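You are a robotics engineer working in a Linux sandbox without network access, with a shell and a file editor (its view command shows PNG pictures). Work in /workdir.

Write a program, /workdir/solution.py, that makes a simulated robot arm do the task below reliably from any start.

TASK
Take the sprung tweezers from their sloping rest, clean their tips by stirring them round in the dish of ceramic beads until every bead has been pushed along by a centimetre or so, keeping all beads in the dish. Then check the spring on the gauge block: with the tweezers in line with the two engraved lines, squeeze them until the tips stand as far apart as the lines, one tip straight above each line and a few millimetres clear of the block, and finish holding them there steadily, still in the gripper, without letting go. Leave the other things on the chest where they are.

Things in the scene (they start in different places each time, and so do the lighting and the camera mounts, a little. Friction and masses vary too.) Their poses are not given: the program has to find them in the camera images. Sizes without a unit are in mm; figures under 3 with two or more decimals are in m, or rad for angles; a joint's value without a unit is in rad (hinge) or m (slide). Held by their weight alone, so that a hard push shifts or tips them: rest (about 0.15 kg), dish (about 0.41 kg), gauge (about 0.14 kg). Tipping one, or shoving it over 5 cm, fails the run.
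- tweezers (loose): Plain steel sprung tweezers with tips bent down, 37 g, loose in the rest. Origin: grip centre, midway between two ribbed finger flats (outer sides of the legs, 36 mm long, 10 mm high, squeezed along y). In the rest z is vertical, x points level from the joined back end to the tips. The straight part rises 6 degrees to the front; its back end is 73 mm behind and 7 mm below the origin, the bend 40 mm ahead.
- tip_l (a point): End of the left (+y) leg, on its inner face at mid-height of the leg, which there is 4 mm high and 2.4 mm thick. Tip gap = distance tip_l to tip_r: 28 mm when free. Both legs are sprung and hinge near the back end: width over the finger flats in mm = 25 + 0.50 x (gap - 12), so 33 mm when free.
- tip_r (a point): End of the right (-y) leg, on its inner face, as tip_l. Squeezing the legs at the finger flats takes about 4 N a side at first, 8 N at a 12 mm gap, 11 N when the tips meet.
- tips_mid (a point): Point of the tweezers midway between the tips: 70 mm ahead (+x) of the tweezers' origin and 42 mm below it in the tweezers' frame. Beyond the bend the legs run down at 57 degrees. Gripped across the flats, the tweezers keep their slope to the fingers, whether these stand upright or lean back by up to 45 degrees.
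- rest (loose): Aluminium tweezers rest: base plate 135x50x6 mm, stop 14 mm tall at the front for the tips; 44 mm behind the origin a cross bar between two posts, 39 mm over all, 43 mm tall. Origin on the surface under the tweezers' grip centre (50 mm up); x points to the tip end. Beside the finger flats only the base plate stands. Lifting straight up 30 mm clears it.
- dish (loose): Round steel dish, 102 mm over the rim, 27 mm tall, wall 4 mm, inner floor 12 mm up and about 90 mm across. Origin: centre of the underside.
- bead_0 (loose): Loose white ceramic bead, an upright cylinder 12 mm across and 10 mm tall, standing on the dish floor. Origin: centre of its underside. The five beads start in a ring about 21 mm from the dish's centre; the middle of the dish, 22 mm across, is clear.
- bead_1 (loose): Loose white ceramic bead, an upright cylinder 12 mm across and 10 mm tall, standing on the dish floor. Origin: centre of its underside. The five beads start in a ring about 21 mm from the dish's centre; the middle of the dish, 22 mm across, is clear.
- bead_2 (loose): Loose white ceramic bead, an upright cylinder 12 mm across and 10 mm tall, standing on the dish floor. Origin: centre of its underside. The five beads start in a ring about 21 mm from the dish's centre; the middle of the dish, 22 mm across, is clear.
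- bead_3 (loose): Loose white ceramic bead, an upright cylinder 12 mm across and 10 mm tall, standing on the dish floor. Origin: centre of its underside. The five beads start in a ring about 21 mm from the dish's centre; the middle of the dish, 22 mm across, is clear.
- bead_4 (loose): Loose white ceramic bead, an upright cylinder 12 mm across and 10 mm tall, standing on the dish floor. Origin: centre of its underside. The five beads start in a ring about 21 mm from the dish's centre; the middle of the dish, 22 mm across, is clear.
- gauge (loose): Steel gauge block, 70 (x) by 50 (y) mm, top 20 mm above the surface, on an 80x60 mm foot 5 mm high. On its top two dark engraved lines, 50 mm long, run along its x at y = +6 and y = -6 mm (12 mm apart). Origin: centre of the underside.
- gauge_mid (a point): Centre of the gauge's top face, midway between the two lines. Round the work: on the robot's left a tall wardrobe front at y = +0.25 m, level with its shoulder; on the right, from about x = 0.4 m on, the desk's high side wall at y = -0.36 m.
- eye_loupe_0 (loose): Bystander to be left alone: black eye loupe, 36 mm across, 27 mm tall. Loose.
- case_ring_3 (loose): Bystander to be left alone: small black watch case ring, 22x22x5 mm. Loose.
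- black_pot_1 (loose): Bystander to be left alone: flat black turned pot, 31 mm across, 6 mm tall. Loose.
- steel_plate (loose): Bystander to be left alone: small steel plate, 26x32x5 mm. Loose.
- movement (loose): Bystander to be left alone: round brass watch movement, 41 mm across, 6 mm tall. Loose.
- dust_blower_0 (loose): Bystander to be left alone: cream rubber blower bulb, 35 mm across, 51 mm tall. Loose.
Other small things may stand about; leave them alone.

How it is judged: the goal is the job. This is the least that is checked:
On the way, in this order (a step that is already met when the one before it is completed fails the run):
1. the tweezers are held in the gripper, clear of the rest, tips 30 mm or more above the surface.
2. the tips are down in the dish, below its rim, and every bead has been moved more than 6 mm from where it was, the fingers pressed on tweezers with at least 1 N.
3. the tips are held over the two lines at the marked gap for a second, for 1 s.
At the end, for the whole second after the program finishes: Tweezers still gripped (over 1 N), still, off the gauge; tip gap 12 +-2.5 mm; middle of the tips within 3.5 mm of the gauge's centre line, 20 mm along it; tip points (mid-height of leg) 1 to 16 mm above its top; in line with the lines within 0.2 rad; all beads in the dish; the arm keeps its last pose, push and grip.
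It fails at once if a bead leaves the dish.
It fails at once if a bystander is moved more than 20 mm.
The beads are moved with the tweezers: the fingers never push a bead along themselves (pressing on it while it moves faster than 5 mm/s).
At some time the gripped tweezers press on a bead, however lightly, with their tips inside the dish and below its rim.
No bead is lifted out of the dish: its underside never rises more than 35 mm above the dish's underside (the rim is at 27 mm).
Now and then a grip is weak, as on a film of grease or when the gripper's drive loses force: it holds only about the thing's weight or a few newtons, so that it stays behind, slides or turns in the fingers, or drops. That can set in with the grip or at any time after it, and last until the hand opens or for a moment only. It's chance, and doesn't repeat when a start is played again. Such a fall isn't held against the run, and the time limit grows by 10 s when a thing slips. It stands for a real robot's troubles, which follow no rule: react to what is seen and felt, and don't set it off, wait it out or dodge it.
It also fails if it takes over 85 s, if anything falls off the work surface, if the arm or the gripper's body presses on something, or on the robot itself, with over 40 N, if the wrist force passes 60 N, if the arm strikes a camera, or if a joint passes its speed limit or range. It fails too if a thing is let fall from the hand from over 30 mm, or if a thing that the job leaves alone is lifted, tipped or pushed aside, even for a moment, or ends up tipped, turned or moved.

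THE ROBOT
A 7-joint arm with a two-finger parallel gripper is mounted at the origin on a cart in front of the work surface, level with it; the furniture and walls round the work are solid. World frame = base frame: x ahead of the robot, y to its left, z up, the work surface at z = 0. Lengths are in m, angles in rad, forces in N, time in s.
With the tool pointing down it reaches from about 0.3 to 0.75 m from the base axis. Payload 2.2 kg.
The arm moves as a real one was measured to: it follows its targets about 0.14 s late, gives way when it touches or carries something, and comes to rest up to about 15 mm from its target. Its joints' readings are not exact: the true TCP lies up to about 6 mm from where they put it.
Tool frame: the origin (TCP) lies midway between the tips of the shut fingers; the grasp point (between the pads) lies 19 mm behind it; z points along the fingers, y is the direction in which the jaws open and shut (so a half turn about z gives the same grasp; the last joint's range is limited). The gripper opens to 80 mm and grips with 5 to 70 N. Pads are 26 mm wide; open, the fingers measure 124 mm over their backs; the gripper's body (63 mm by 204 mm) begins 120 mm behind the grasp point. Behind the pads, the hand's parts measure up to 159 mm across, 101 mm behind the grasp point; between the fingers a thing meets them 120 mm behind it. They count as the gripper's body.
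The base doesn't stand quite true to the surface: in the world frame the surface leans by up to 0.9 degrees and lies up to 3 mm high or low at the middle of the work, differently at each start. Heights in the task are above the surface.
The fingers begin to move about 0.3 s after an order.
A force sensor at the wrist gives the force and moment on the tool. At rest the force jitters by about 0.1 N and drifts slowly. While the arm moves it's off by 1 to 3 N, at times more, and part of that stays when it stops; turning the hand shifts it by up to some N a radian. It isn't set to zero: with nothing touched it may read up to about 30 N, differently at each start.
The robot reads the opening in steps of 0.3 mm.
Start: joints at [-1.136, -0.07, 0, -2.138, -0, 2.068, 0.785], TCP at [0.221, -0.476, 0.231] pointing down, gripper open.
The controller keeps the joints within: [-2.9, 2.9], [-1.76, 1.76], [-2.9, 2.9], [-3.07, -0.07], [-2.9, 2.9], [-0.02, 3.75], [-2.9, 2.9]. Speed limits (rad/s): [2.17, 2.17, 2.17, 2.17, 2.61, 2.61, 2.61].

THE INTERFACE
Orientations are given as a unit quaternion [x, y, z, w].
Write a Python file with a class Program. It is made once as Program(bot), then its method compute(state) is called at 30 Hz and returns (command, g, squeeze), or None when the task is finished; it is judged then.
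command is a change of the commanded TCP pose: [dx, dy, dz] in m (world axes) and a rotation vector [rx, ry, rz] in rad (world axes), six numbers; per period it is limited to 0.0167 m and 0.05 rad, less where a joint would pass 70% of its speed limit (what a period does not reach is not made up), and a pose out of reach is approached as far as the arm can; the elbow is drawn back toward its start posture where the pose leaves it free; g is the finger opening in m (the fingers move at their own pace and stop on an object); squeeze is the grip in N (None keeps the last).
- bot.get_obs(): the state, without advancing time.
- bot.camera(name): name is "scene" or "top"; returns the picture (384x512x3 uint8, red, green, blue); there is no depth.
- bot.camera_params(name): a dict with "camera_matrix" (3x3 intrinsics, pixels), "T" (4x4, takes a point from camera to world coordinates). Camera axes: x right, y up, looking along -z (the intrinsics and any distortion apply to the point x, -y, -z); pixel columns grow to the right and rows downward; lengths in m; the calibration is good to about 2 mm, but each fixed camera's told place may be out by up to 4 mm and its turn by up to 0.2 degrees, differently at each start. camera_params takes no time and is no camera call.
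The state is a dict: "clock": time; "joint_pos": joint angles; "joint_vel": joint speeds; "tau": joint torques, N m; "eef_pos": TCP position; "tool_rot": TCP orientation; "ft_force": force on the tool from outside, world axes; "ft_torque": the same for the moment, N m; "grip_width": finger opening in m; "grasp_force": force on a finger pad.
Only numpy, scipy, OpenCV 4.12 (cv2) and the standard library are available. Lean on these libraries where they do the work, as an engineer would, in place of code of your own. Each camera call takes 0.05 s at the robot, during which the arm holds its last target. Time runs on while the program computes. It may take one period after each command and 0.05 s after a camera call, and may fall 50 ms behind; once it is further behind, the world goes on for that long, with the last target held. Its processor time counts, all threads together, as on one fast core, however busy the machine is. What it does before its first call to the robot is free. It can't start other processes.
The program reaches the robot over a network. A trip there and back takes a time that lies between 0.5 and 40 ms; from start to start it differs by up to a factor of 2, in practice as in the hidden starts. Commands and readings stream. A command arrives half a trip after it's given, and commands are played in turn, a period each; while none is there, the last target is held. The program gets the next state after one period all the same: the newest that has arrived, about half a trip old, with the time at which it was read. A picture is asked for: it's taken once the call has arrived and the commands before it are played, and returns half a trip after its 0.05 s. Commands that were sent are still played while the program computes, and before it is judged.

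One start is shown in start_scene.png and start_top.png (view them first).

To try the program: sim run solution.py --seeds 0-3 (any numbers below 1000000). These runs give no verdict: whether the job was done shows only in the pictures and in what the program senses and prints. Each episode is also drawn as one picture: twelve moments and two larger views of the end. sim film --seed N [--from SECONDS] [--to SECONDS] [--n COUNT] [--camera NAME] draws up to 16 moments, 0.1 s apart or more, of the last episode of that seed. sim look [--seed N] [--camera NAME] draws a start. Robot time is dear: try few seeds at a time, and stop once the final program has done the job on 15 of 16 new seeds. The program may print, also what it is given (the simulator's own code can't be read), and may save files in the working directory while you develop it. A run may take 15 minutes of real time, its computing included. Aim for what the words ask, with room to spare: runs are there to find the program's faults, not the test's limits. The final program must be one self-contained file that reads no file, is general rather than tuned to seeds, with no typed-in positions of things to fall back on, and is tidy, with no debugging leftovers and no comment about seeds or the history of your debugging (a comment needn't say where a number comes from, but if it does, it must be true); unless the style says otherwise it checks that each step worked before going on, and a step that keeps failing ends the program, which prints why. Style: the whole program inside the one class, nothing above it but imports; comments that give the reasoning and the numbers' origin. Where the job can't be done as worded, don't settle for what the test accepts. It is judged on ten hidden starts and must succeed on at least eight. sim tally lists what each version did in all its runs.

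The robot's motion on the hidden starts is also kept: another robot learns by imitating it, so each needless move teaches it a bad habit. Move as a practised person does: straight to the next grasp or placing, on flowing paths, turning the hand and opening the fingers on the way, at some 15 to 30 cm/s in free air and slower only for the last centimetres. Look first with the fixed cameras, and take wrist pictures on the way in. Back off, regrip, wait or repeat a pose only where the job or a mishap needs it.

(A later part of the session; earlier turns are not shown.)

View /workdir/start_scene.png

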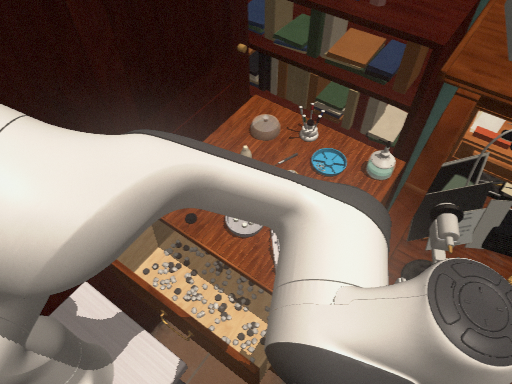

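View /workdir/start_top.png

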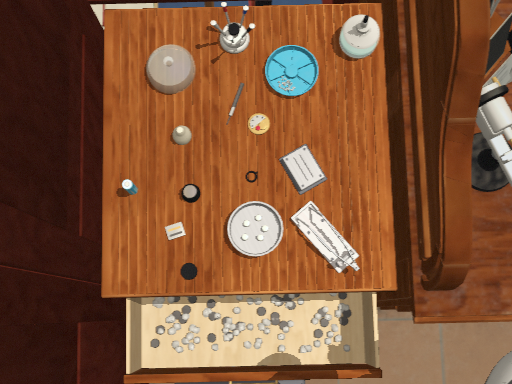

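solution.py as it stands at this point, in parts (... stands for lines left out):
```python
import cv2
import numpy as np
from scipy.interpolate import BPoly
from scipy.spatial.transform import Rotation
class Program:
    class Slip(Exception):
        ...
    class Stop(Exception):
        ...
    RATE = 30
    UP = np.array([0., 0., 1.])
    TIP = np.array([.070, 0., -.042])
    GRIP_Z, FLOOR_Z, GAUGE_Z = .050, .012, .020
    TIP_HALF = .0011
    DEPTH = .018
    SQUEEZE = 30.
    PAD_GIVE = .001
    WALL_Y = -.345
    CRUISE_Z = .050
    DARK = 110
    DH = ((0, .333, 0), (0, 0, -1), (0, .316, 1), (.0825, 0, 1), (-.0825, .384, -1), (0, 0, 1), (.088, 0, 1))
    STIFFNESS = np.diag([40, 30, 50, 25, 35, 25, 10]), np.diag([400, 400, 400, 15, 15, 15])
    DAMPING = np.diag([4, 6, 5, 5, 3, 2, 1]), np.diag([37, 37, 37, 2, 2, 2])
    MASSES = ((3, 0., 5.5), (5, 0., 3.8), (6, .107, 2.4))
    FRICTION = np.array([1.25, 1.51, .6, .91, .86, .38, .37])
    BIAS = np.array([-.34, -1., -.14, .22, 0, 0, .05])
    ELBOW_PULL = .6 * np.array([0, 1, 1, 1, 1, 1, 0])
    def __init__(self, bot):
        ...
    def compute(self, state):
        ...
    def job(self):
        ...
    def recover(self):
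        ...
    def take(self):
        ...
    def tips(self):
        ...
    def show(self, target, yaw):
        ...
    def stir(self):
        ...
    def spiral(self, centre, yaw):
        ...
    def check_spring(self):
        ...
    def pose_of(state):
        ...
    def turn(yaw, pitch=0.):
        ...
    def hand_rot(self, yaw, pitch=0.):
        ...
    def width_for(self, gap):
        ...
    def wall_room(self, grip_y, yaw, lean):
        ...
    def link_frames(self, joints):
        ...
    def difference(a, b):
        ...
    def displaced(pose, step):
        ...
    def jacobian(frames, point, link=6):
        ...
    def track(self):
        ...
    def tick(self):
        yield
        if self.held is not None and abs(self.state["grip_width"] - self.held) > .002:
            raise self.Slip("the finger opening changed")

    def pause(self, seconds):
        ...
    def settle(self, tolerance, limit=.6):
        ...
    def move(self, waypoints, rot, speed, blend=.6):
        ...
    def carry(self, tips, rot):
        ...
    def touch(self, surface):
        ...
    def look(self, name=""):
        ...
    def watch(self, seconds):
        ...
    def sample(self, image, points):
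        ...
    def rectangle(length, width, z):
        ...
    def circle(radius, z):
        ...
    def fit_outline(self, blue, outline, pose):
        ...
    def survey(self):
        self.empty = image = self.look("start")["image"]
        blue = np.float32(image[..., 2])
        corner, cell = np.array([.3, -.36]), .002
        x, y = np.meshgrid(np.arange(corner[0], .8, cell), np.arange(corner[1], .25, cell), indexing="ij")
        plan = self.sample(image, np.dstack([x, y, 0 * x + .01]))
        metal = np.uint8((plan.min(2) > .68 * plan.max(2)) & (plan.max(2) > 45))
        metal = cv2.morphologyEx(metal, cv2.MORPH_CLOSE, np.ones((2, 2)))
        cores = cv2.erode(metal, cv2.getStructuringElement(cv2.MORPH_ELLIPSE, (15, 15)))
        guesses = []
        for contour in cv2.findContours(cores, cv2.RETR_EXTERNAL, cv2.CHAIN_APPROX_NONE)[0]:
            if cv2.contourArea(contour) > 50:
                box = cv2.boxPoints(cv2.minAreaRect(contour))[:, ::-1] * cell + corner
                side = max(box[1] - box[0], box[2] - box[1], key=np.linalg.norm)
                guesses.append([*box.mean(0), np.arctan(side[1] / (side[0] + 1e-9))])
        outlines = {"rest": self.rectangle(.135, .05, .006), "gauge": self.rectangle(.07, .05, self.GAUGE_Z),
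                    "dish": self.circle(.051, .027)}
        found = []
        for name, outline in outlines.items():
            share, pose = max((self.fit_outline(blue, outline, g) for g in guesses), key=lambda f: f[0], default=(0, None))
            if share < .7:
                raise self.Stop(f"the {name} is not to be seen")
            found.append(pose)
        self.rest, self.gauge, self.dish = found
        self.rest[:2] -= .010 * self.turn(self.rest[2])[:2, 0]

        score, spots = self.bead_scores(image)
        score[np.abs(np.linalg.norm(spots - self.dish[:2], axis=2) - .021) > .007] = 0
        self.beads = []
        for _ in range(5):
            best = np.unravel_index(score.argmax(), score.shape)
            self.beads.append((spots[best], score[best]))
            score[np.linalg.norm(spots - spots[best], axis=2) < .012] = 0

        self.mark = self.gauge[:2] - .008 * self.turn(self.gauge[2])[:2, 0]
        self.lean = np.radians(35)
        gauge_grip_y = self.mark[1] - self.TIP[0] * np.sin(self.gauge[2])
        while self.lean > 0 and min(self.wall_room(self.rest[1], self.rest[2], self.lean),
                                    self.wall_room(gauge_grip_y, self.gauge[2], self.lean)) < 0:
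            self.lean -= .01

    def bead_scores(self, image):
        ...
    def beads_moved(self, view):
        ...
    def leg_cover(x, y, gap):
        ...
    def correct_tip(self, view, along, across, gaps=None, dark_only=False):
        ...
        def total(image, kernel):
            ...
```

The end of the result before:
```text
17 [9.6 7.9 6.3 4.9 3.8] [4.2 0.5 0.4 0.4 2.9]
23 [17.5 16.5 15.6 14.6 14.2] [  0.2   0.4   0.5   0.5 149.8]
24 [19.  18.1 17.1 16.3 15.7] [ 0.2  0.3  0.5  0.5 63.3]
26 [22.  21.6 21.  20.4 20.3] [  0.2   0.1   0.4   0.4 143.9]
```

```bash
cd /workdir; cp -r log log_old; cat > solution.py <<'E'
import cv2
import numpy as np
from scipy.spatial.transform import Rotation


class Program:
    """Takes the tweezers, stirs the beads with them and holds them at 12 mm over the gauge.

    Camera and arm can disagree by a centimetre, and the job needs two or three millimetres. So
    all is planned for the tips, in the top camera's coordinates, and self.tip (where the tips are
    in the tool frame) soaks up the disagreement: sideways and lengthways it is measured with that
    same camera, in height by touch. The hand leans back so that the camera sees the tips past it.

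    The steps are generators. They set the wanted pose (self.pos, self.rot) and finger opening and
    yield once a period; track() turns the wanted pose into a command. Units: m, rad, N, s.
    """

    class Slip(Exception):
        """The tweezers are not where they should be in the fingers, or not firm there."""

    class Stop(Exception):
        """The job cannot be finished."""

    RATE = 30
    UP = np.array([0., 0., 1.])

    # From the task's description.
    TIP = np.array([.070, 0., -.042])       # tips_mid in the tweezers' frame
    SPINE = ([-.073, .040, .070], [-.007, .004, -.042])     # x and z of back end, bend and tips
    GRIP_Z, FLOOR_Z, RIM_Z, GAUGE_Z = .050, .012, .027, .020
    GAP = .012
    TIP_HALF = .0011        # a tip's corner hangs 2 mm * cos(57 deg) below its point
    FLANGE = .205           # flange to TCP, from the start pose and its joint angles

    WALL_Y = -.345          # the desk's wall at -0.36, with 15 mm to spare
    CRUISE_Z = .050         # tips in transit: above the rest's 43 mm, yet a fall would be short
    DEPTH = .018            # TCP beyond the flats, which puts them at about the grasp point
    SQUEEZE = 30.           # well over the 11 N that shut the tips, so a touch does not turn them
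    DARK = 110              # in the blue channel the wood lies below this, lit steel above

    # The arm's links as modified Denavit-Hartenberg rows (a, d, sin alpha) of a Franka arm.
    LINKS = ((0, .333, 0), (0, 0, -1), (0, .316, 1), (.0825, 0, 1), (-.0825, .384, -1), (0, 0, 1), (.088, 0, 1))
    # How the arm follows its target, fitted to logged motion and torques: springs and dampers in
    # the joints and at the flange, dry friction, a steady torque, and the pull on the elbow.
    STIFFNESS = np.diag([40, 30, 50, 25, 35, 25, 10]), np.diag([400, 400, 400, 15, 15, 15])
    DAMPING = np.diag([4, 6, 5, 5, 3, 2, 1]), np.diag([37, 37, 37, 2, 2, 2])
    FRICTION = np.array([1.25, 1.51, .6, .91, .86, .38, .37])
    BIAS = np.array([-.34, -1., -.14, .22, 0, 0, .05])
    ELBOW_PULL = .6 * np.array([0, 1, 1, 1, 1, 1, 0])
    MASSES = ((3, 0., 5.5), (5, 0., 3.8), (6, .107, 2.4))   # (link, offset, kg): elbow, wrist, flange

    def __init__(self, bot):
        self.bot = bot
        self.camera = bot.camera_params("top")
        self.state = bot.get_obs()
        self.home = np.array(self.state["joint_pos"])
        self.pos, self.rot = self.sent = self.pose_of(self.state)
        # 17 cm to the left of the start the hand has passed the desk's corner, and it still is
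        # out of the top camera's view of the work.
        self.porch = self.pos + [.02, .17, 0]
        self.past = [(self.sent, np.zeros(6))] * 3
        self.trim, self.sliding = np.zeros(6), np.zeros(7)
        self.opening = .062         # 14 mm of room on either side of the free tweezers
        self.held = None            # the finger opening to be watched over, while there is one
        self.aside = 0.             # how far along tool y the camera sees the hand from its reading
        self.stirred = False
        self.steps = self.job()

    def compute(self, state):
        self.state = state
        try:
            next(self.steps)
        except StopIteration:
            return None
        except self.Stop as why:
            print(f"Stopped: {why}.")
            return None
        return self.track(), self.opening, self.SQUEEZE

    # ------------------------------------------------------------------ the job

    def job(self):
        self.survey()
        for attempt in range(4):
            try:
                if attempt:
                    yield from self.recover()
                else:
                    yield from self.reach_rest()
                yield from self.take()
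                if self.stirred:
                    yield from self.show(self.mark, self.gauge[2])
                else:
                    yield from self.stir()
                yield from self.check_spring()
                return
            except self.Slip as why:
                print(f"Slip at {self.state['clock']:.1f} s: {why}.")
                self.held = None
        raise self.Stop("the tweezers keep slipping")

    def rest_grasp(self):
        """TCP and rotation for gripping the flats of the tweezers in the rest."""
        rot = self.hand_rot(self.rest[2], self.lean)
        return np.r_[self.rest[:2], self.GRIP_Z] + rot @ [0, -self.aside, self.DEPTH], rot

    def reach_rest(self):
        tcp, rot = self.rest_grasp()
        route = [self.porch, tcp + [-.06, -.01, .11], tcp + .03 * self.UP, tcp]
        yield from self.move(route, rot, speed=.24, blend=.8, then_open=0.)

    def shut(self):
        """Close the fingers; their opening once they have stopped."""
        self.opening = 0.
        widths = []
        while len(widths) < 2 * self.RATE:
            yield
            widths.append(self.state["grip_width"])
            firm = self.state["grasp_force"] > .8 * self.SQUEEZE and len(widths) > 1
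            if firm and abs(widths[-1] - widths[-2]) < .0004 or widths[-1] < .002:
                break
        return widths[-1]

    def take(self):
        """Grip with the tips shut: that is the firmest hold, and the slimmest stirrer."""
        width = yield from self.shut()
        # Where the tweezers' origin is in the hand, and the hand's lean when they are level.
        self.origin, self.slope = np.array([0, self.aside, -self.DEPTH]), self.lean
        if not .015 < width < .020:     # 19 mm by the task's formula; the pads give, and it reads 17
            raise self.Slip(f"the fingers stopped at {1e3 * width:.0f} mm")
        pos, rot = self.pose_of(self.state)
        self.tip = rot.T @ (np.r_[self.rest[:2], self.GRIP_Z] + self.turn(self.rest[2]) @ self.TIP - pos)
        self.tip[1] = self.aside        # the fingers centre the tweezers, wherever they lay
        self.held = width

    def show(self, target, yaw):
        """Lift the tweezers and, on the way to the target, measure their tips against bare wood.

        Against the steel things they can be all but invisible. The spot is the one with the least
        detour that has only wood behind the bent ends, a bright patch counting as up to 40 cm.
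        """
        rot, start = self.hand_rot(yaw, self.lean), (self.pos + self.rot @ self.tip)[:2]
        grid = np.arange(-.1, .1, .004)
        spots = (start + target) / 2 + np.stack(np.meshgrid(grid, grid), -1).reshape(-1, 2)
        patch = np.array([(x, y, -1.4 * x) for x in np.arange(-.028, .013, .004) for y in np.arange(-.012, .013, .004)])
        points = np.c_[spots, np.full(len(spots), self.CRUISE_Z)][:, None] + patch @ self.turn(yaw).T
        bright = (self.sample(self.empty, points) > self.DARK).mean(1)
        cost = np.linalg.norm(spots - start, axis=1) + 1.1 * np.linalg.norm(spots - target, axis=1) + .4 * bright
        cost[self.wall_room(spots[:, 1], yaw, self.lean) < 0] = np.inf
        tcp = np.r_[spots[cost.argmin()], self.CRUISE_Z] - rot @ self.tip
        yield from self.move([np.r_[self.pos[:2], tcp[2]], tcp], rot, speed=.17)
        yield from self.pause(.07)

        view = self.look()
        match, along, across, _ = self.find_tips(view, .018, .016, [0.], wood_only=True)
        # The grasp itself took up the camera's lengthways error, so the tips should be nearly in place.
        if match < .5 or abs(along) > .013:
            raise self.Slip("the tips are not seen where they belong")
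        self.tip = self.tip + self.hand_rot(0., self.lean).T @ [along, across, 0]
        self.aside = self.origin[1] = self.tip[1]

    def stir(self):
        # Keep the gauge's heading, unless the circling hand would come near the wall.
        yaw = self.gauge[2]
        while yaw > 0 and self.wall_room(self.dish[1], yaw, self.lean) < .05:
            yaw -= .02
        yield from self.show(self.dish[:2], yaw)
        floor = np.r_[self.landing, self.FLOOR_Z + self.TIP_HALF]
        yield from self.carry(floor + .012 * self.UP, self.rot)     # just over the beads' tops
        yield from self.touch(floor)

        # Tips (5 mm wide) that pass inside a bead push it along and out to 8 mm beyond their path.
        # Widening by 6 mm a turn keeps every bead on the outside, and a last full turn at 28 mm
        # leaves them at about 36: 15 mm out from their ring and still free of the wall (39).
        # Lengthways the sloping legs reach 3 mm further back, hence the slightly shifted oval.
        # It ends at the near side, where the tweezers hide least of the dish.
        turns = np.linspace(0, 3.5, 400)
        radius, angle = np.interp(turns, [0, .35, 2.5], [0, .015, .028]), 2 * np.pi * turns
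        spiral = np.c_[radius * (.95 * np.cos(angle) + .04), radius * np.sin(angle), 0 * turns] @ self.turn(yaw).T
        centre = np.r_[self.dish[:2], floor[2] + .0025]     # clear of the floor, low on the beads
        for _ in range(3):
            yield from self.move(centre + spiral - self.rot @ self.tip, self.rot, speed=.08, blend=.4)
            yield from self.pause(.07)
            view = self.look()
            self.refine_tip(view, [0.])
            if self.beads_moved(view):
                self.stirred = True
                return
        raise self.Stop("a bead stays where it was")

    def check_spring(self):
        yaw = self.gauge[2]
        rot = self.hand_rot(yaw, self.lean)
        top = np.r_[self.mark, self.GAUGE_Z + self.TIP_HALF]
        yield from self.carry(top + .010 * self.UP, rot)
        yield from self.touch(top)

        # Rise 5 mm and let the spring open the tips past the lines, then squeeze them onto the lines.
        goal = top + .005 * self.UP
        self.held, self.opening = None, self.width_for(.018)
        yield from self.move([goal - rot @ self.tip], rot, speed=.03, blend=.35)
        yield from self.pause(.15)
        self.refine_tip(self.look(), [.017, .018, .019])
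        self.opening = self.width_for(self.GAP)
        for _ in range(5):
            yield from self.move([goal - rot @ self.tip], rot, speed=.03, blend=.35)
            yield from self.settle()
            for seconds in (.3, 1.2):       # a short look first, then the hold itself
                view = self.watch(seconds)
                gap = self.refine_tip(view, self.GAP + np.arange(-4, 5) * .001)
                _, across, height = self.turn(yaw).T @ (view["pos"] + view["rot"] @ self.tip - goal)
                if gap is not None and abs(gap - self.GAP) > .0022:
                    self.opening -= .4 * (gap - self.GAP)       # the flats move half as far as the tips
                    break
                if abs(across) > .0015 or abs(height) > .002:
                    break
            else:
                print(f"Done: tips {1e3 * across:+.1f} mm off the centre line, {5 + 1e3 * height:.1f} mm clear of the block.")
                return
        raise self.Stop("the tips do not settle over the lines")

    def width_for(self, gap):
        """The task's formula, less the 1.3 mm that the soft pads take up (measured in pictures)."""
        return .025 + .5 * (gap - .012) - .0013

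    # ------------------------------------------------------------------ mishaps

    def recover(self):
        """Get the tweezers back into the rest, and the open fingers round their flats."""
        yield from self.brake()
        if self.state["grip_width"] < .006:
            yield from self.pick_up()
        yield from self.put_back()
        tcp, rot = self.rest_grasp()
        yield from self.move([tcp], rot, speed=.1, blend=.4)

    def put_back(self):
        """Lay the tweezers in the rest, which squares them up however they hang in the fingers."""
        rot = self.hand_rot(self.rest[2], self.slope)
        tcp = np.r_[self.rest[:2], self.GRIP_Z] - rot @ self.origin
        # Tweezers that have swung down hang up to 4 cm lower, so travel that much higher.
        high = tcp[2] + .075
        if np.linalg.norm(tcp - self.pos) > .01:
            route = [np.r_[self.pos[:2], high], np.r_[tcp[:2], high], tcp + .04 * self.UP]
            yield from self.move(route, rot, speed=.15)
            if self.state["grip_width"] < .006:
                raise self.Slip("the tweezers fell on the way back")
            if (yield from self.lower(tcp, 2.)):
                # They met the rest early: hold them by their spring alone, so that they can swivel.
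                self.opening = self.width_for(.024)
                yield from self.pause(.4)
                yield from self.lower(tcp, 12.)
        self.opening = .062
        yield from self.pause(.6)

    def pick_up(self):
        """Step out of the picture, find the fallen tweezers and grip them from above."""
        near = self.pos[:2].copy()
        self.opening = .056
        route = [self.pos + .07 * self.UP, self.porch + [.04, .08, 0], self.porch]
        yield from self.move(route, self.hand_rot(0., 0.), speed=.25)
        image = self.look()["image"]
        self.resurvey(image)
        centre, yaw, pitch = self.find_fallen(image, near)

        # Grip where the fingers find the most room, as close to the middle of the flats as may be.
        axes = self.turn(yaw, pitch)
        sweep = np.array([(x, y, 0) for x in np.linspace(-.018, .018, 7) for y in np.linspace(-.04, .04, 17)])

        def obstacle(x):
            points = centre + (sweep + [x, 0, 0]) @ axes.T
            heights = self.heights(points)
            heights[np.linalg.norm(points[:, :2] - self.dish[:2], axis=1) < .051] = self.RIM_Z
            return max(heights.max() + .003, (centre + axes[:, 0] * x)[2] - self.DEPTH)

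        along = min(np.arange(-.018, .011, .002), key=lambda x: obstacle(x) - np.sin(pitch) * x + .2 * abs(x))
        rot = self.hand_rot(yaw, pitch)
        tcp = centre + axes[:, 0] * along + rot @ [0, -self.aside, self.DEPTH]
        # Beside the dish stay above the beads even if the fingers miss the rim.
        tcp += rot[:, 2] * min(0, tcp[2] - obstacle(along) + .004) / np.cos(pitch)
        if tcp[1] - .102 * abs(np.cos(yaw)) - .05 * abs(np.sin(yaw)) < self.WALL_Y:
            raise self.Stop("the tweezers lie too near the wall")
        above = tcp + .04 * self.UP
        yield from self.move([self.porch + [.04, .08, 0], above + .06 * self.UP, above], rot, speed=.22)
        if (yield from self.lower(tcp, 2.5)):
            yield from self.move([self.state["eef_pos"] + .002 * self.UP], rot, speed=.03, blend=.2)
        self.origin, self.slope = rot.T @ (centre - self.pos), 0.
        if (yield from self.shut()) < .006:
            raise self.Slip("the fingers missed the fallen tweezers")

    # ------------------------------------------------------------------ geometry

    @staticmethod
    def pose_of(state):
        return np.array(state["eef_pos"]), Rotation.from_quat(state["tool_rot"]).as_matrix()

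    @staticmethod
    def turn(yaw, pitch=0.):
        """Axes with x at this heading, raised by the pitch."""
        return Rotation.from_euler("ZY", [yaw, -pitch]).as_matrix()

    def hand_rot(self, yaw, lean):
        """Fingers down, jaws across the heading, the hand leaning back from it."""
        return self.turn(yaw, lean) * [1, -1, -1]

    def wall_room(self, tips_y, yaw, lean):
        """Room to the desk's wall for the wrist's cap and for the corner of the gripper's body.

        They lie about 370 and 186 mm behind the grasp point, and leaning back swings them out.
        """
        back = np.sin(lean) * np.sin(yaw)
        wrist = .37 * back + .047
        body = .186 * back + .102 * np.cos(yaw) + .02 * abs(np.sin(yaw))
        return tips_y - self.TIP[0] * np.sin(yaw) - max(wrist, body) - self.WALL_Y

    def heights(self, points):
        """Height of the dish, gauge or rest (else of the surface) under each point."""
        radius = np.linalg.norm(points[:, :2] - self.dish[:2], axis=1)
        height = np.select([radius < .046, radius < .052], [self.FLOOR_Z, self.RIM_Z])
        boxes = ((self.gauge, 0, .040, .030, .005), (self.gauge, 0, .035, .025, self.GAUGE_Z),
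                 (self.rest, .010, .068, .025, .006), (self.rest, -.044, .005, .020, .042))
        for pose, middle, half_x, half_y, top in boxes:
            x, y = ((points[:, :2] - pose[:2]) @ self.turn(pose[2])[:2, :2]).T
            height = np.maximum(height, top * ((np.abs(x - middle) < half_x) & (np.abs(y) < half_y)))
        return height

    @staticmethod
    def leg_middle(x, gap):
        """y of the left leg's middle, measured in pictures; the leg hinges 140 mm behind its tip."""
        at_12 = np.interp(x, [-.073, -.063, -.03, -.018, .018, .025, .04, .07],
                          [.0022, .0028, .009, .0105, .0105, .0098, .0091, .0074])
        return at_12 + (gap - .012) / 2 * (x + .07) / .14

    def link_frames(self, joints):
        frame, frames = np.eye(4), []
        for (a, d, sa), q in zip(self.LINKS, joints):
            ca, c, s = 1 - abs(sa), np.cos(q), np.sin(q)
            frame = frame @ [[c, -s, 0, a], [s * ca, c * ca, -sa, -sa * d], [s * sa, c * sa, ca, ca * d], [0, 0, 0, 1]]
            frames.append(frame)
        return np.array(frames)

    @staticmethod
    def jacobian(frames, point, link=6):
        axes = frames[:, :3, 2] * (np.arange(7) <= link)[:, None]
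        return np.r_[np.cross(axes, point - frames[:, :3, 3]).T, axes.T]

    @staticmethod
    def difference(a, b):
        return np.r_[a[0] - b[0], Rotation.from_matrix(a[1] @ b[1].T).as_rotvec()]

    @staticmethod
    def displaced(pose, step):
        return pose[0] + step[:3], Rotation.from_rotvec(step[3:]).as_matrix() @ pose[1]

    # ------------------------------------------------------------------ motion

    def track(self):
        """The command that makes the arm follow the wanted pose, three periods late.

        Left to itself the arm strays by 10 mm, a bead's whole height, chiefly through friction. So
        its target is set off by as much as its springs must stretch to give the torque needed, and
        mild feedback (tuned on the fitted model) takes up the rest, leaving about 1 mm.
        """
        joints, wanted = self.state["joint_pos"], (self.pos, self.rot)
        frames = self.link_frames(joints)
        jac = self.jacobian(frames, self.state["eef_pos"])
        inverse = np.linalg.pinv(jac)
        lumps = [self.jacobian(frames, frames[link, :3] @ [0, 0, offset, 1], link) for link, offset, _ in self.MASSES]
        inertia = sum(mass * lump[:3].T @ lump[:3] for (_, _, mass), lump in zip(self.MASSES, lumps))
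        flange = lumps[-1]
        stiffness, damping = (own + flange.T @ shared @ flange for own, shared in (self.STIFFNESS, self.DAMPING))

        twist = self.difference(wanted, self.past[-1][0]) * self.RATE
        accel = np.clip((twist - self.past[-1][1]) * self.RATE, -1.5, 1.5)
        due_pose, due_twist = self.past[0]
        self.past = self.past[1:] + [(wanted, twist)]
        error = self.difference(due_pose, self.pose_of(self.state))
        self.trim = np.clip(self.trim + .7 * np.clip(error, -.003, .003) / self.RATE, -.01, .01)
        feedback = .6 * error + .07 * (due_twist - jac @ self.state["joint_vel"]) + self.trim

        # Each joint's friction is taken to reverse within 1 mrad of the travel asked of it.
        rates = inverse @ twist + (np.eye(7) - inverse @ jac) @ (self.ELBOW_PULL * (self.home - joints))
        travel = (rates + inverse @ (4 * error + .05 * accel)) / self.RATE
        self.sliding = np.clip(self.sliding + travel / .001, -1, 1)
        torque = inertia @ inverse @ accel + damping @ rates + .9 * self.FRICTION * self.sliding + self.BIAS
        lead = jac @ np.linalg.solve(stiffness, torque)

        # Stay just inside the controller's limits, since what it cuts off is lost.
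        step = self.difference(self.displaced(wanted, lead + feedback), self.sent)
        step /= max(1, np.abs(inverse @ step).max() / .046,
                    np.linalg.norm(step[:3]) / .016, np.linalg.norm(step[3:]) / .048)
        self.sent = self.displaced(self.sent, step)
        return step

    def tick(self):
        """One period. Tweezers that leave the pads, or spring a weak drive open, change the opening."""
        yield
        if self.held is not None and abs(self.state["grip_width"] - self.held) > .0015:
            raise self.Slip("the finger opening changed")

    def pause(self, seconds):
        for _ in range(round(seconds * self.RATE)):
            yield from self.tick()

    def settle(self):
        """Until the TCP is within 0.8 mm and slower than 5 mm/s, a second at most."""
        for _ in range(self.RATE):
            before = self.state["eef_pos"]
            yield from self.tick()
            now = self.state["eef_pos"]
            if np.linalg.norm(now - self.pos) < .0008 and np.linalg.norm(now - before) * self.RATE < .005:
                return

    def brake(self):
        """Run out smoothly from whatever motion was broken off."""
        twist = self.past[-1][1]
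        for share in np.linspace(1, 0, 8)[1:]:
            self.pos, self.rot = self.displaced((self.pos, self.rot), share * twist / self.RATE)
            yield

    def move(self, waypoints, rot, speed, blend=.6, then_open=None):
        """Through the waypoints, turning on the way (at up to 0.8 rad/s, for the last joint's sake).

        Averaging the even-paced path over the blend time rounds its corners, start and end. A new
        opening is ordered 0.3 s before the end, so that the fingers start as the hand arrives.
        """
        points, start = np.vstack([self.pos, waypoints]), self.rot
        arc = np.r_[0, np.cumsum(np.linalg.norm(np.diff(points, axis=0), axis=1))]
        swing = Rotation.from_matrix(rot @ start.T).as_rotvec()
        count = 1 + round(self.RATE * max(arc[-1] / speed, np.linalg.norm(swing) / .8))
        window = np.hanning(round(blend * self.RATE) + 2)[1:-1]
        shares = np.pad(np.linspace(0, 1, count + 1), len(window) - 1, "edge")[1:]
        columns = [np.interp(shares * arc[-1], arc, axis) for axis in points.T] + [shares]
        path = np.transpose([np.convolve(column, window / window.sum(), "valid") for column in columns])
        for index, row in enumerate(path):
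            self.pos, self.rot = row[:3], Rotation.from_rotvec(row[3] * swing).as_matrix() @ start
            if then_open is not None and len(path) - index <= .3 * self.RATE:
                self.opening = then_open
            yield from self.tick()

    def carry(self, tips, rot):
        """Take the tips up, across and down to a place."""
        end = tips - rot @ self.tip
        cruise = end[2] + self.CRUISE_Z - tips[2]
        yield from self.move([np.r_[self.pos[:2], cruise], np.r_[end[:2], cruise], end], rot, speed=.18)

    def touch(self, surface):
        """Lower the tips onto a surface with about 1 N, and correct their height in the hand by it.

        The wrist's moment shows the push more cleanly than its force; both must rise. This also
        tests the grip: slippery tweezers give way instead. The surface's lean and the arm's error
        account for some 4 mm between one place and the next, so more than 8 mm is a slip.
        """
        expected = (surface - self.rot @ self.tip)[2]
        lever = (self.rot @ (self.tip + [0, 0, self.FLANGE]))[:2]
        pushes, heights = [], []
        while self.pos[2] > expected - .011:
            self.pos = self.pos - min(1, (len(pushes) + 1) / 5) * .018 / self.RATE * self.UP
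            yield from self.tick()
            moment = self.state["ft_torque"]
            pushes.append((self.state["ft_force"][2], (moment[0] * lever[1] - moment[1] * lever[0]) / (lever @ lever)))
            heights.append(self.state["eef_pos"][2])
            rise = pushes - np.median(pushes, axis=0)
            if len(pushes) > 8 and (rise[-2:] > [.6, 1.]).all():
                early = heights[np.flatnonzero(rise[:, 1] < .35)[-1]] - expected
                if abs(early) > .008:
                    break
                self.tip = self.tip - early * self.rot[2]
                return
        raise self.Slip("the tips did not meet the surface where they should")

    def lower(self, tcp, limit):
        """Straight down to the TCP's height at 3.5 cm/s; True if an upward force ended it early."""
        forces = []
        while self.pos[2] > tcp[2]:
            step = min(1, (len(forces) + 1) / 5) * .035 / self.RATE
            self.pos = self.pos - min(step, self.pos[2] - tcp[2] + 1e-6) * self.UP
            yield
            forces.append(self.state["ft_force"][2])
            if len(forces) > 5 and min(forces[-2:]) - np.median(forces[:12]) > limit:
                self.pos = np.r_[self.pos[:2], self.state["eef_pos"][2]]
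                return True
        return False

    # ------------------------------------------------------------------ vision

    def look(self):
        """A picture from the top camera, with the pose of the hand as it was taken."""
        before = self.state
        image = self.bot.camera("top")
        self.state = self.bot.get_obs()
        pos, rot = self.pose_of(self.state)
        return {"image": np.float32(image), "pos": (pos + before["eef_pos"]) / 2, "rot": rot,
                "joints": self.state["joint_pos"]}

    def watch(self, seconds):
        """Hold the squeezed tweezers still, watching the grip; the mean of the pictures taken.

        No command is sent meanwhile, for even an empty one lets the elbow creep, and the TCP with it.
        """
        views, until = [], self.state["clock"] + seconds
        while self.state["clock"] < until:
            views.append(self.look())
            # The spring should push back with some 8 N at this gap.
            if self.state["grasp_force"] < 4 or self.state["grip_width"] > self.opening + .002:
                raise self.Slip("the fingers do not hold the spring")
        return {key: np.mean([view[key] for view in views[-4:]], axis=0) for key in views[0]}

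    def project(self, points):
        pose, matrix = self.camera["T"], self.camera["camera_matrix"]
        local = (points - pose[:3, 3]) @ pose[:3, :3]
        return (np.float32(matrix[0, 2] - matrix[0, 0] * local[..., 0] / local[..., 2]),
                np.float32(matrix[1, 2] + matrix[1, 1] * local[..., 1] / local[..., 2]))

    def sample(self, image, points):
        """The picture's values at a two-dimensional array of world points."""
        return cv2.remap(image, *self.project(points), cv2.INTER_LINEAR, borderMode=cv2.BORDER_REPLICATE)

    @staticmethod
    def plane(centre, half, cell, z):
        """A level square grid of world points, x down its rows and y along them."""
        steps = np.arange(-round(half / cell), round(half / cell) + 1) * cell
        x, y = np.meshgrid(centre[0] + steps, centre[1] + steps, indexing="ij")
        return np.dstack([x, y, np.full_like(x, z)])

    def outline(self, name):
        """Points on the bright top edge of a thing, and their outward normals, in its own frame."""
        if name == "dish":
            angle = np.linspace(0, 2 * np.pi, 120, endpoint=False)
            normals = np.c_[np.cos(angle), np.sin(angle), 0 * angle]
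            return .051 * normals + self.RIM_Z * self.UP, normals
        # Pictures show the middle of the rest's base plate 10 mm ahead of the tweezers' origin.
        length, width, z, ahead = {"rest": (.135, .05, .006, .010), "gauge": (.07, .05, self.GAUGE_Z, 0)}[name]
        along, across = (np.arange(.004 - size / 2, size / 2 - .003, .002) for size in (length, width))
        rows = [(ahead + x, s * width / 2, z, 0, s, 0) for x in along for s in (-1, 1)]
        rows += [(ahead + s * length / 2, y, z, s, 0, 0) for y in across for s in (-1, 1)]
        return np.hsplit(np.array(rows), 2)

    def fit_outline(self, blue, name, pose):
        """Pull a pose (x, y, yaw) onto the nearest bright-to-dark edges; the share of points that fit."""
        points, normals = self.outline(name)
        pose = np.array(pose)
        for reach in (.007, .004, .003):
            axes, steps = self.turn(pose[2]), np.arange(-reach, reach + 1e-6, .00025)
            edge, out = points @ axes.T + [pose[0], pose[1], 0], normals @ axes.T
            profile = self.sample(blue, edge[:, None] + steps[:, None] * out[:, None])
            fall = np.maximum(-np.diff(profile), 0) ** 2
            offset = fall @ (steps[1:] + steps[:-1]) / 2 / (fall.sum(1) + 1e-6)
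            design = np.c_[out[:, :2], np.cross(points, normals)[:, 2]]
            weight = seen = 1. * (profile[:, 0] - profile[:, -1] > 25)
            for _ in range(5):      # least squares, reweighted against shadows and the tweezers
                change = np.linalg.lstsq(design * weight[:, None], offset * weight, rcond=1e-6)[0]
                residual = offset - design @ change
                weight = seen / np.hypot(1, residual / .0007)
            pose += change
        return np.mean(seen * (np.abs(residual) < .0012)), pose

    def survey(self):
        """Find rest, gauge, dish and beads in a picture from the start, where the arm hides none."""
        image = self.look()["image"]
        blue = np.ascontiguousarray(image[..., 2])

        # Within the arm's reach, every grey patch over 30 mm wide is tried as each of the three.
        cell = .002
        ground = self.plane((.58, -.06), .28, cell, .01)
        plan = self.sample(image, ground)
        grey = np.uint8((plan.min(2) > .68 * plan.max(2)) & (plan.max(2) > 45))
        grey = cv2.morphologyEx(grey, cv2.MORPH_CLOSE, np.ones((2, 2)))
        cores = cv2.erode(grey, cv2.getStructuringElement(cv2.MORPH_ELLIPSE, (15, 15)))
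        patches = []
        for contour in cv2.findContours(cores, cv2.RETR_EXTERNAL, cv2.CHAIN_APPROX_NONE)[0]:
            if cv2.contourArea(contour) > 50:
                box = cv2.boxPoints(cv2.minAreaRect(contour))[:, ::-1] * cell + ground[0, 0, :2]
                side = max(box[1] - box[0], box[2] - box[1], key=np.linalg.norm)
                patches.append((box.mean(0), np.arctan(side[1] / (side[0] + 1e-9))))    # x away from the robot
        for name in ("rest", "gauge", "dish"):
            middle = self.outline(name)[0].mean(0)
            fits = [self.fit_outline(blue, name, [*centre - (self.turn(yaw) @ middle)[:2], yaw]) for centre, yaw in patches]
            share, pose = max(fits, key=lambda fit: fit[0], default=(0, None))
            if share < .7:
                raise self.Stop(f"the {name} is not to be seen")
            setattr(self, name, pose)

        # The scene without the tweezers, to tell them from their background later on.
        mask = np.zeros(blue.shape, np.uint8)
        legs = self.free_legs() @ self.turn(self.rest[2]).T + [*self.rest[:2], self.GRIP_Z]
        for pixel in np.int32(np.round(self.project(legs))).T:
            cv2.circle(mask, pixel.tolist(), 3, 1, -1)
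        self.empty = np.float32(cv2.inpaint(np.uint8(blue), mask, 2, cv2.INPAINT_TELEA))

        score, spots = self.bead_scores(image)
        score[np.abs(np.linalg.norm(spots - self.dish[:2], axis=2) - .021) > .007] = 0
        self.beads = []
        for _ in range(5):
            best = np.unravel_index(score.argmax(), score.shape)
            self.beads.append((spots[best], score[best]))
            score[np.linalg.norm(spots - spots[best], axis=2) < .012] = 0
        self.landing = self.dish[:2]

        # Lean back as far as the wall allows at rest and gauge, up to 35 degrees.
        rest_tips = self.rest[1] + self.TIP[0] * np.sin(self.rest[2])
        self.lean = np.radians(35)
        while self.lean > 0 and min(self.wall_room(rest_tips, self.rest[2], self.lean),
                                    self.wall_room(self.mark[1], self.gauge[2], self.lean)) < 0:
            self.lean -= .01

    @property
    def mark(self):
        """Where the tips go: 6 mm short of the lines' middle, which leaves more of the legs over wood."""
        return self.gauge[:2] - .006 * self.turn(self.gauge[2])[:2, 0]

    def resurvey(self, image):
        """Falling tweezers may have shifted the things, or knocked a bead into the dish's middle."""
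        for name in ("rest", "gauge", "dish"):
            share, pose = self.fit_outline(np.ascontiguousarray(image[..., 2]), name, getattr(self, name))
            if share > .6:
                setattr(self, name, pose)
        score, spots = self.bead_scores(image)
        crowd = cv2.dilate(np.float32(score > .5), cv2.getStructuringElement(cv2.MORPH_ELLIPSE, (41, 41)))
        cost = np.linalg.norm(spots - self.dish[:2], axis=2) + .015 * crowd
        self.landing = spots[np.unravel_index(cost.argmin(), cost.shape)]

    def bead_scores(self, image):
        """For spots in the dish, how much of a bead's outline is seen round them (0 to 1).

        In flat light a white bead shows only as a faint, broken ring, so what counts is the number
        of directions in which the picture darkens straight outward 5 mm from the spot.
        """
        points = self.plane(self.dish, .045, .0005, self.FLOOR_Z + .009)
        shade = cv2.GaussianBlur(np.log(self.sample(image.mean(2), points) + 1), (0, 0), 1)
        gx, gy = np.gradient(shade, .5)
        score = 0
        for angle in np.arange(24) * np.pi / 12:
            c, s = np.cos(angle), np.sin(angle)
            edge = np.clip((-(gx * c + gy * s) - np.abs(gy * c - gx * s)) / .008, 0, 1)     # full at 0.8 % a mm
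            score = score + np.roll(edge, (-round(10 * c), -round(10 * s)), (0, 1)) / 24
        return cv2.GaussianBlur(score, (0, 0), 1.5), points[..., :2]

    def beads_moved(self, view):
        """True if no bead is seen within 8 mm of where one started."""
        score, spots = self.bead_scores(view["image"])
        score[score < cv2.dilate(score, np.ones((13, 13)))] = 0
        legs = (view["pos"] + view["rot"] @ self.tip - .006 * view["rot"][:, 0])[:2]
        score[np.linalg.norm(spots - legs, axis=2) < .011] = 0
        return all(score[np.linalg.norm(spots - spot, axis=2) < .008].max() < max(.43, .75 * clarity)
                   for spot, clarity in self.beads)

    def background(self, blue):
        """The empty scene, dimmed where the arm's broad shadow now falls."""
        light = cv2.medianBlur(np.uint8(np.clip(100 * (blue + 5) / (self.empty + 5), 0, 110)), 9)
        return self.empty * light / 100

    def find_tips(self, view, along, across, gaps, wood_only=False):
        """Search for the held tweezers' two legs within so far of where self.tip puts them.

        The legs are drawn over the background at every shift, their straight and their bent parts
        each in the grey that fits best. Returned are the best match (the squared error that it
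        removes, in millions; over wood 2 to 20), its shift along and to the left, and its gap.
        """
        cell = .0005
        nx, ny = round(along / cell), round(across / cell)
        x, y = np.meshgrid(np.arange(36 - 2 * nx, 153 + nx) * cell, np.arange(-32 - ny, 33 + ny) * cell)
        axes = view["rot"] @ self.hand_rot(0., self.lean).T
        points = (np.dstack([x, y, np.interp(x, *self.SPINE)]) - self.TIP) @ axes.T + view["pos"] + view["rot"] @ self.tip
        blue = view["image"][..., 2]
        back = self.sample(self.background(blue), points)
        change = self.sample(blue, points) - back

        # Only what lies ahead of the fingers counts, and clear of the forearm's end, which in
        # pictures is about a ball of 51 mm radius, 82 mm out along the sixth joint's axis.
        knuckle = self.link_frames(view["joints"])[5, :3] @ [0, 0, -.082, 1]
        sight = self.camera["T"][:3, 3] - points
        clear = np.linalg.norm(np.cross(knuckle - points, sight), axis=2) > .054 * np.linalg.norm(sight, axis=2)
        counts = np.float32(clear & (x >= .018))
        if wood_only:
            counts *= self.sample(cv2.dilate(self.empty, np.ones((3, 3))), points) < self.DARK

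        def total(values, kernel):
            return cv2.matchTemplate(values * counts, kernel, cv2.TM_CCORR)

        x, y, fits = x[ny:-ny, nx:-nx], y[ny:-ny, nx:-nx], []
        for gap in gaps:
            cover = np.clip((.00125 - np.abs(np.abs(y) - self.leg_middle(x, gap))) / cell + .5, 0, 1) * (x < .0705)
            cover, match = cv2.GaussianBlur(np.float32(cover), (0, 0), 1.8), 0      # half a pixel of blur
            for part in (cover * (x < .04), cover * (x >= .04)):
                area, under, seen = total(counts, part ** 2) + 1e-3, total(back, part ** 2), total(change, part)
                grey = np.clip((seen + under) / area, 75, 255)      # any darker is a shadow on wood
                match = match + (2 * (grey * seen - total(change * back, part))
                                 - grey ** 2 * area + 2 * grey * under - total(back ** 2, part ** 2))
            row, column = np.unravel_index(match.argmax(), match.shape)
            fits.append((match.max() / 1e6, (column - nx) * cell, (row - ny) * cell, gap))
        return max(fits)

    def refine_tip(self, view, gaps):
        """Correct the tips sideways, trusting a picture by its match; the gap, if it is seen well.

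        Over steel the legs' ends are too faint to tell anything lengthways.
        """
        match, _, across, gap = self.find_tips(view, .003, .0045, gaps)
        if match > .8:
            self.tip = self.tip - [0, across * match / (match + 1.5), 0]
        return gap if match > 3 else None

    def free_legs(self):
        """Points along both legs of the open tweezers, in their own frame."""
        x = np.arange(-.072, .0701, .001)
        return np.vstack([np.c_[x, side * self.leg_middle(x, .028), np.interp(x, *self.SPINE)] for side in (-1, 1)])

    def find_fallen(self, image, near):
        """Origin, heading and pitch of tweezers that stand on their tips and back end."""
        blue = image[..., 2]
        change = blue - self.background(blue)
        # On wood steel is brighter; on steel any thin change is a weaker hint.
        wood = cv2.dilate(self.empty, np.ones((3, 3))) < self.DARK
        hint = np.where(wood, np.clip(change / 50, 0, 1), .5 * np.clip(np.abs(change) / 30, 0, 1))
        hint = hint - cv2.GaussianBlur(hint, (0, 0), 3)

        # First all headings, pitched as on bare wood; then finer, as the things beneath carry them.
        legs, cell, size = self.free_legs(), .0015, 58
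        centre, pitch, yaws, reach = np.r_[near, .025], .24, np.arange(-2.4, 3.8, .05), .13
        for _ in range(3):
            ground = self.plane(centre, reach + size * cell, cell, centre[2])
            plan, sight, fits = self.sample(hint, ground), self.camera["T"][:3, 3] - centre, []
            for yaw in yaws:
                points = legs @ self.turn(yaw, pitch).T
                seen_at = (points - points[:, 2:] * sight / sight[2])[:, :2] / cell
                drawing = np.histogram2d(*seen_at.T, bins=np.arange(-size - .5, size + 1))[0]
                _, best, _, (column, row) = cv2.minMaxLoc(cv2.matchTemplate(plan, np.float32(drawing), cv2.TM_CCORR))
                fits.append((best / len(legs), yaw, row + size, column + size))
            match, yaw, row, column = max(fits)
            # They come to rest with their middle lowest. A leg's underside is about 4 mm below
            # its middle, at the tip 1 mm.
            belly = legs - np.interp(legs[:, :1], [.04, .07], [.004, self.TIP_HALF]) * self.UP
            stances = []
            for tilt in np.arange(-.2, .6, .02):
                points = belly @ self.turn(yaw, tilt).T
                stances.append(((self.heights(points + ground[row, column]) - points[:, 2]).max(), tilt))
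            height, pitch = min(stances)
            centre, yaws, reach = np.r_[ground[row, column, :2], height], yaw + np.arange(-.08, .081, .02), .012
        if match < .08:
            raise self.Stop("the fallen tweezers are not seen standing anywhere")
        return centre, yaw, pitch
E
python3 - <<'E'
s=open('/workdir/dev/hook.txt').read()
s=s.replace('''    def look(s, name=""):
        v = super().look(); v["name"] = name
        s.pics.append(dict(name=name, top=v["image"], top_p=s.camera, view=v, st=s.state, tip=getattr(s, "tip", None), lean=getattr(s, "lean", None)))
        return v
''','''    def look(s, name=None):
        import sys
        name = name or sys._getframe(1).f_code.co_name
        v = super().look()
        if name != "watch": s.keep(name, v)
        return v
    def keep(s, name, v):
        s.pics.append(dict(name=name, top=np.uint8(v["image"]), top_p=s.camera, view=dict(v, image=None, width=s.state["grip_width"]), st=s.state, tip=getattr(s, "tip", np.zeros(3)), lean=getattr(s, "lean", None)))
    def watch(s, t):
        v = super().watch(t); s.keep("watch", v); return v
    def find_tips(s, *a, **k):
        r = super().find_tips(*a, **k); print("  %s match %.1f along %.1f across %.1f gap %.0f" % (s.pics[-1]["name"], r[0], *(1e3 * x for x in r[1:]))); return r
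    def touch(s, p):
        t = s.tip; yield from super().touch(p); print("  touch %.1f" % (1e3 * (t - s.tip) @ s.rot[2]))
    def find_fallen(s, *a):
        r = super().find_fallen(*a); print("  fallen", r[0].round(3), round(r[1], 2), round(r[2], 2)); s.pics[-1]["fallen"] = r; s.both("porch"); return r
    def track(s):
        s.error = s.difference(s.past[0][0], s.pose_of(s.state)); return super().track()
''')
open('/workdir/dev/hook.txt','w').write(s)
E
cat > dev/off.py <<'E'
import sys,pickle,glob,numpy as np
sys.path.insert(0,'/workdir');import solution
from scipy.spatial.transform import Rotation as Ro
class Bot:
    def __init__(s,p): s.p=p
    def camera_params(s,n): return s.p['top_p']
    def get_obs(s): return s.p['st']
    def camera(s,n): return s.p['top']
def make(p):
    P=solution.Program(Bot(p));P.survey();return P
if __name__=='__main__':
    for f in sorted(glob.glob('/workdir/data/p*.pkl')):
        P=make(pickle.load(open(f,'rb')));print(P.rest.round(3),P.gauge.round(3),P.dish.round(3),round(np.degrees(P.lean)))
    for f in sorted(glob.glob('/workdir/log_old/r*.pkl')):
        log,pics,o=pickle.load(open(f,'rb'));P=make(pics[0]);P.lean=o['lean'];print(f)
        t1=[p for p in pics if p['name']=='stirred'][0]['tip']
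        for p in pics[1:]:
            if p['name'] in('done','end'):continue
            v=dict(p['view'],image=np.float32(p['top']));P.tip=p['tip'] if p['name']=='show' else t1;w=v['width']
            g=[0.] if w<.02 else np.arange(.008,.021,.0005)
            r=P.find_tips(v,*((.018,.016) if p['name'] in('show','wood') else (.003,.0045)),g,p['name'] in('show','wood'))
            print('  ',p['name'],round(r[0],1),np.round(np.array(r[1:])*1e3,1),round(w*1e3,1),P.beads_moved(v) if p['name']=='stirred' else '',end=';')
        print()
E
python3 dev/off.py
```

```text
[ 0.47  -0.198  0.35 ] [ 0.516 -0.037  0.453] [ 0.632 -0.137  1.571] 35
[ 0.46  -0.177  0.724] [ 0.492 -0.048  0.61 ] [ 0.627 -0.159  0.   ] 29
[ 0.457 -0.196  0.383] [ 0.508 -0.042  0.494] [ 0.62  -0.144 -1.107] 35
[ 0.448 -0.202  0.578] [ 0.484 -0.055  0.604] [ 0.638 -0.165  0.   ] 27
[ 0.473 -0.191  0.376] [ 0.501 -0.053  0.589] [ 0.64  -0.148 -0.785] 35
[ 0.465 -0.198  0.498] [ 0.638 -0.163  0.707] [ 0.521 -0.047 -0.785] 20
[ 0.472 -0.184  0.457] [ 0.606 -0.135  0.516] [ 0.481 -0.054 -0.   ] 35
[ 0.469 -0.182  0.435] [ 0.494 -0.038  0.538] [ 0.643 -0.151  1.571] 35
[ 0.455 -0.181  0.662] [ 0.609 -0.151  0.528] [ 0.514 -0.054  1.571] 30
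[ 0.479 -0.198  0.406] [ 0.502 -0.059  0.551] [ 0.624 -0.135 -1.107] 35
[ 0.481 -0.196  0.655] [ 0.612 -0.151  0.473] [ 0.514 -0.036  1.571] 26
[ 0.444 -0.193  0.359] [ 0.642 -0.147  0.604] [ 0.48  -0.038  1.571] 30
/workdir/log_old/r33945.pkl
   show 2.3 [-1.  0.  0.] 17.3 ;   stirred 2.9 [-3.  0.  0.] 17.3 True;   wide 2.1 [ 0.5  0.  20. ] 27.3 ;   watch 2.3 [ 0.5  0.  13. ] 23.9 ;   watch 2.3 [ 1.  -0.5 12.5] 23.9 ;   watch 2.2 [ 1.  -0.5 12.5] 23.9 ;   wood 5.4 [-1.   0.  12.5] 23.9 ;   wood 5.5 [-1.   0.  10.5] 23.0 ;   wood 5.5 [ 0.   0.  16.5] 26.1 ;
/workdir/log_old/r39901.pkl
   show 13.1 [-3.   2.5  0. ] 17.0 ;   stirred 8.3 [2.5 0.  0. ] 17.0 True;   wide 4.7 [ 3.  0. 18.] 27.3 ;   watch 5.5 [ 3.  0. 12.] 23.9 ;   watch 5.6 [ 3.  0. 12.] 23.9 ;   wood 18.4 [ 5.  0. 12.] 23.9 ;   wood 18.1 [ 5.  0. 10.] 23.0 ;   wood 17.3 [ 5.   0.  16.5] 26.1 ;
/workdir/log_old/r45064.pkl
   show 7.0 [-1.5  3.5  0. ] 17.3 ;   stirred 3.2 [0. 0. 0.] 17.3 True;   wide 1.9 [ 0.   2.  18.5] 27.3 ;   watch 2.7 [ 1.5  2.  12. ] 23.9 ;   watch 2.6 [ 1.5  2.  12. ] 23.9 ;   wood 9.4 [-0.5  1.5 12.5] 23.9 ;   wood 9.3 [-0.5  1.5 10.5] 23.0 ;   wood 9.7 [ 0.   1.5 16.5] 26.1 ;
/workdir/log_old/r54250.pkl
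   show 11.0 [-1.5  1.   0. ] 17.3 ;   stirred 6.7 [-1.5  0.   0. ] 17.3 True;   wide 6.1 [-3.   0.5 18. ] 27.3 ;   watch 4.2 [-3.   0.5 11.5] 23.9 ;   watch 4.3 [-3.   0.5 11.5] 23.9 ;   wood 16.1 [-2.  -0.5 12. ] 23.9 ;   wood 16.2 [-2.  -0.5 10. ] 23.0 ;   wood 16.1 [-2.  -0.5 16.5] 26.1 ;
/workdir/log_old/r84703.pkl
   show 8.2 [0. 5. 0.] 16.8 ;   stirred 5.0 [2.5 0.5 0. ] 16.8 True;   wide 4.6 [ 3.  -1.  18.5] 27.3 ;   watch 5.8 [ 3.  -1.  12.5] 23.9 ;   watch 5.9 [ 3.  -1.  12.5] 23.9 ;   wood 8.2 [ 6.  -0.5 12. ] 23.9 ;   wood 8.2 [ 5.  -0.5 10. ] 23.0 ;   wood 7.7 [ 5.5 -0.5 16.5] 26.1 ;
/workdir/log_old/r93417.pkl
   show 8.5 [-6. 11.  0.] 16.8 ;   stirred 6.0 [0. 0. 0.] 16.8 True;   wide 8.2 [ 1.5  0.  17. ] 27.3 ;   watch 4.9 [ 3.   0.  10.5] 23.9 ;   watch 4.9 [ 3.   0.  10.5] 23.9 ;   wood 15.7 [ 1.5 -1.  11.5] 23.9 ;   wood 14.5 [ 1. -1. 10.] 23.0 ;   wood 15.5 [ 2.  -1.  15.5] 26.1 ;
```

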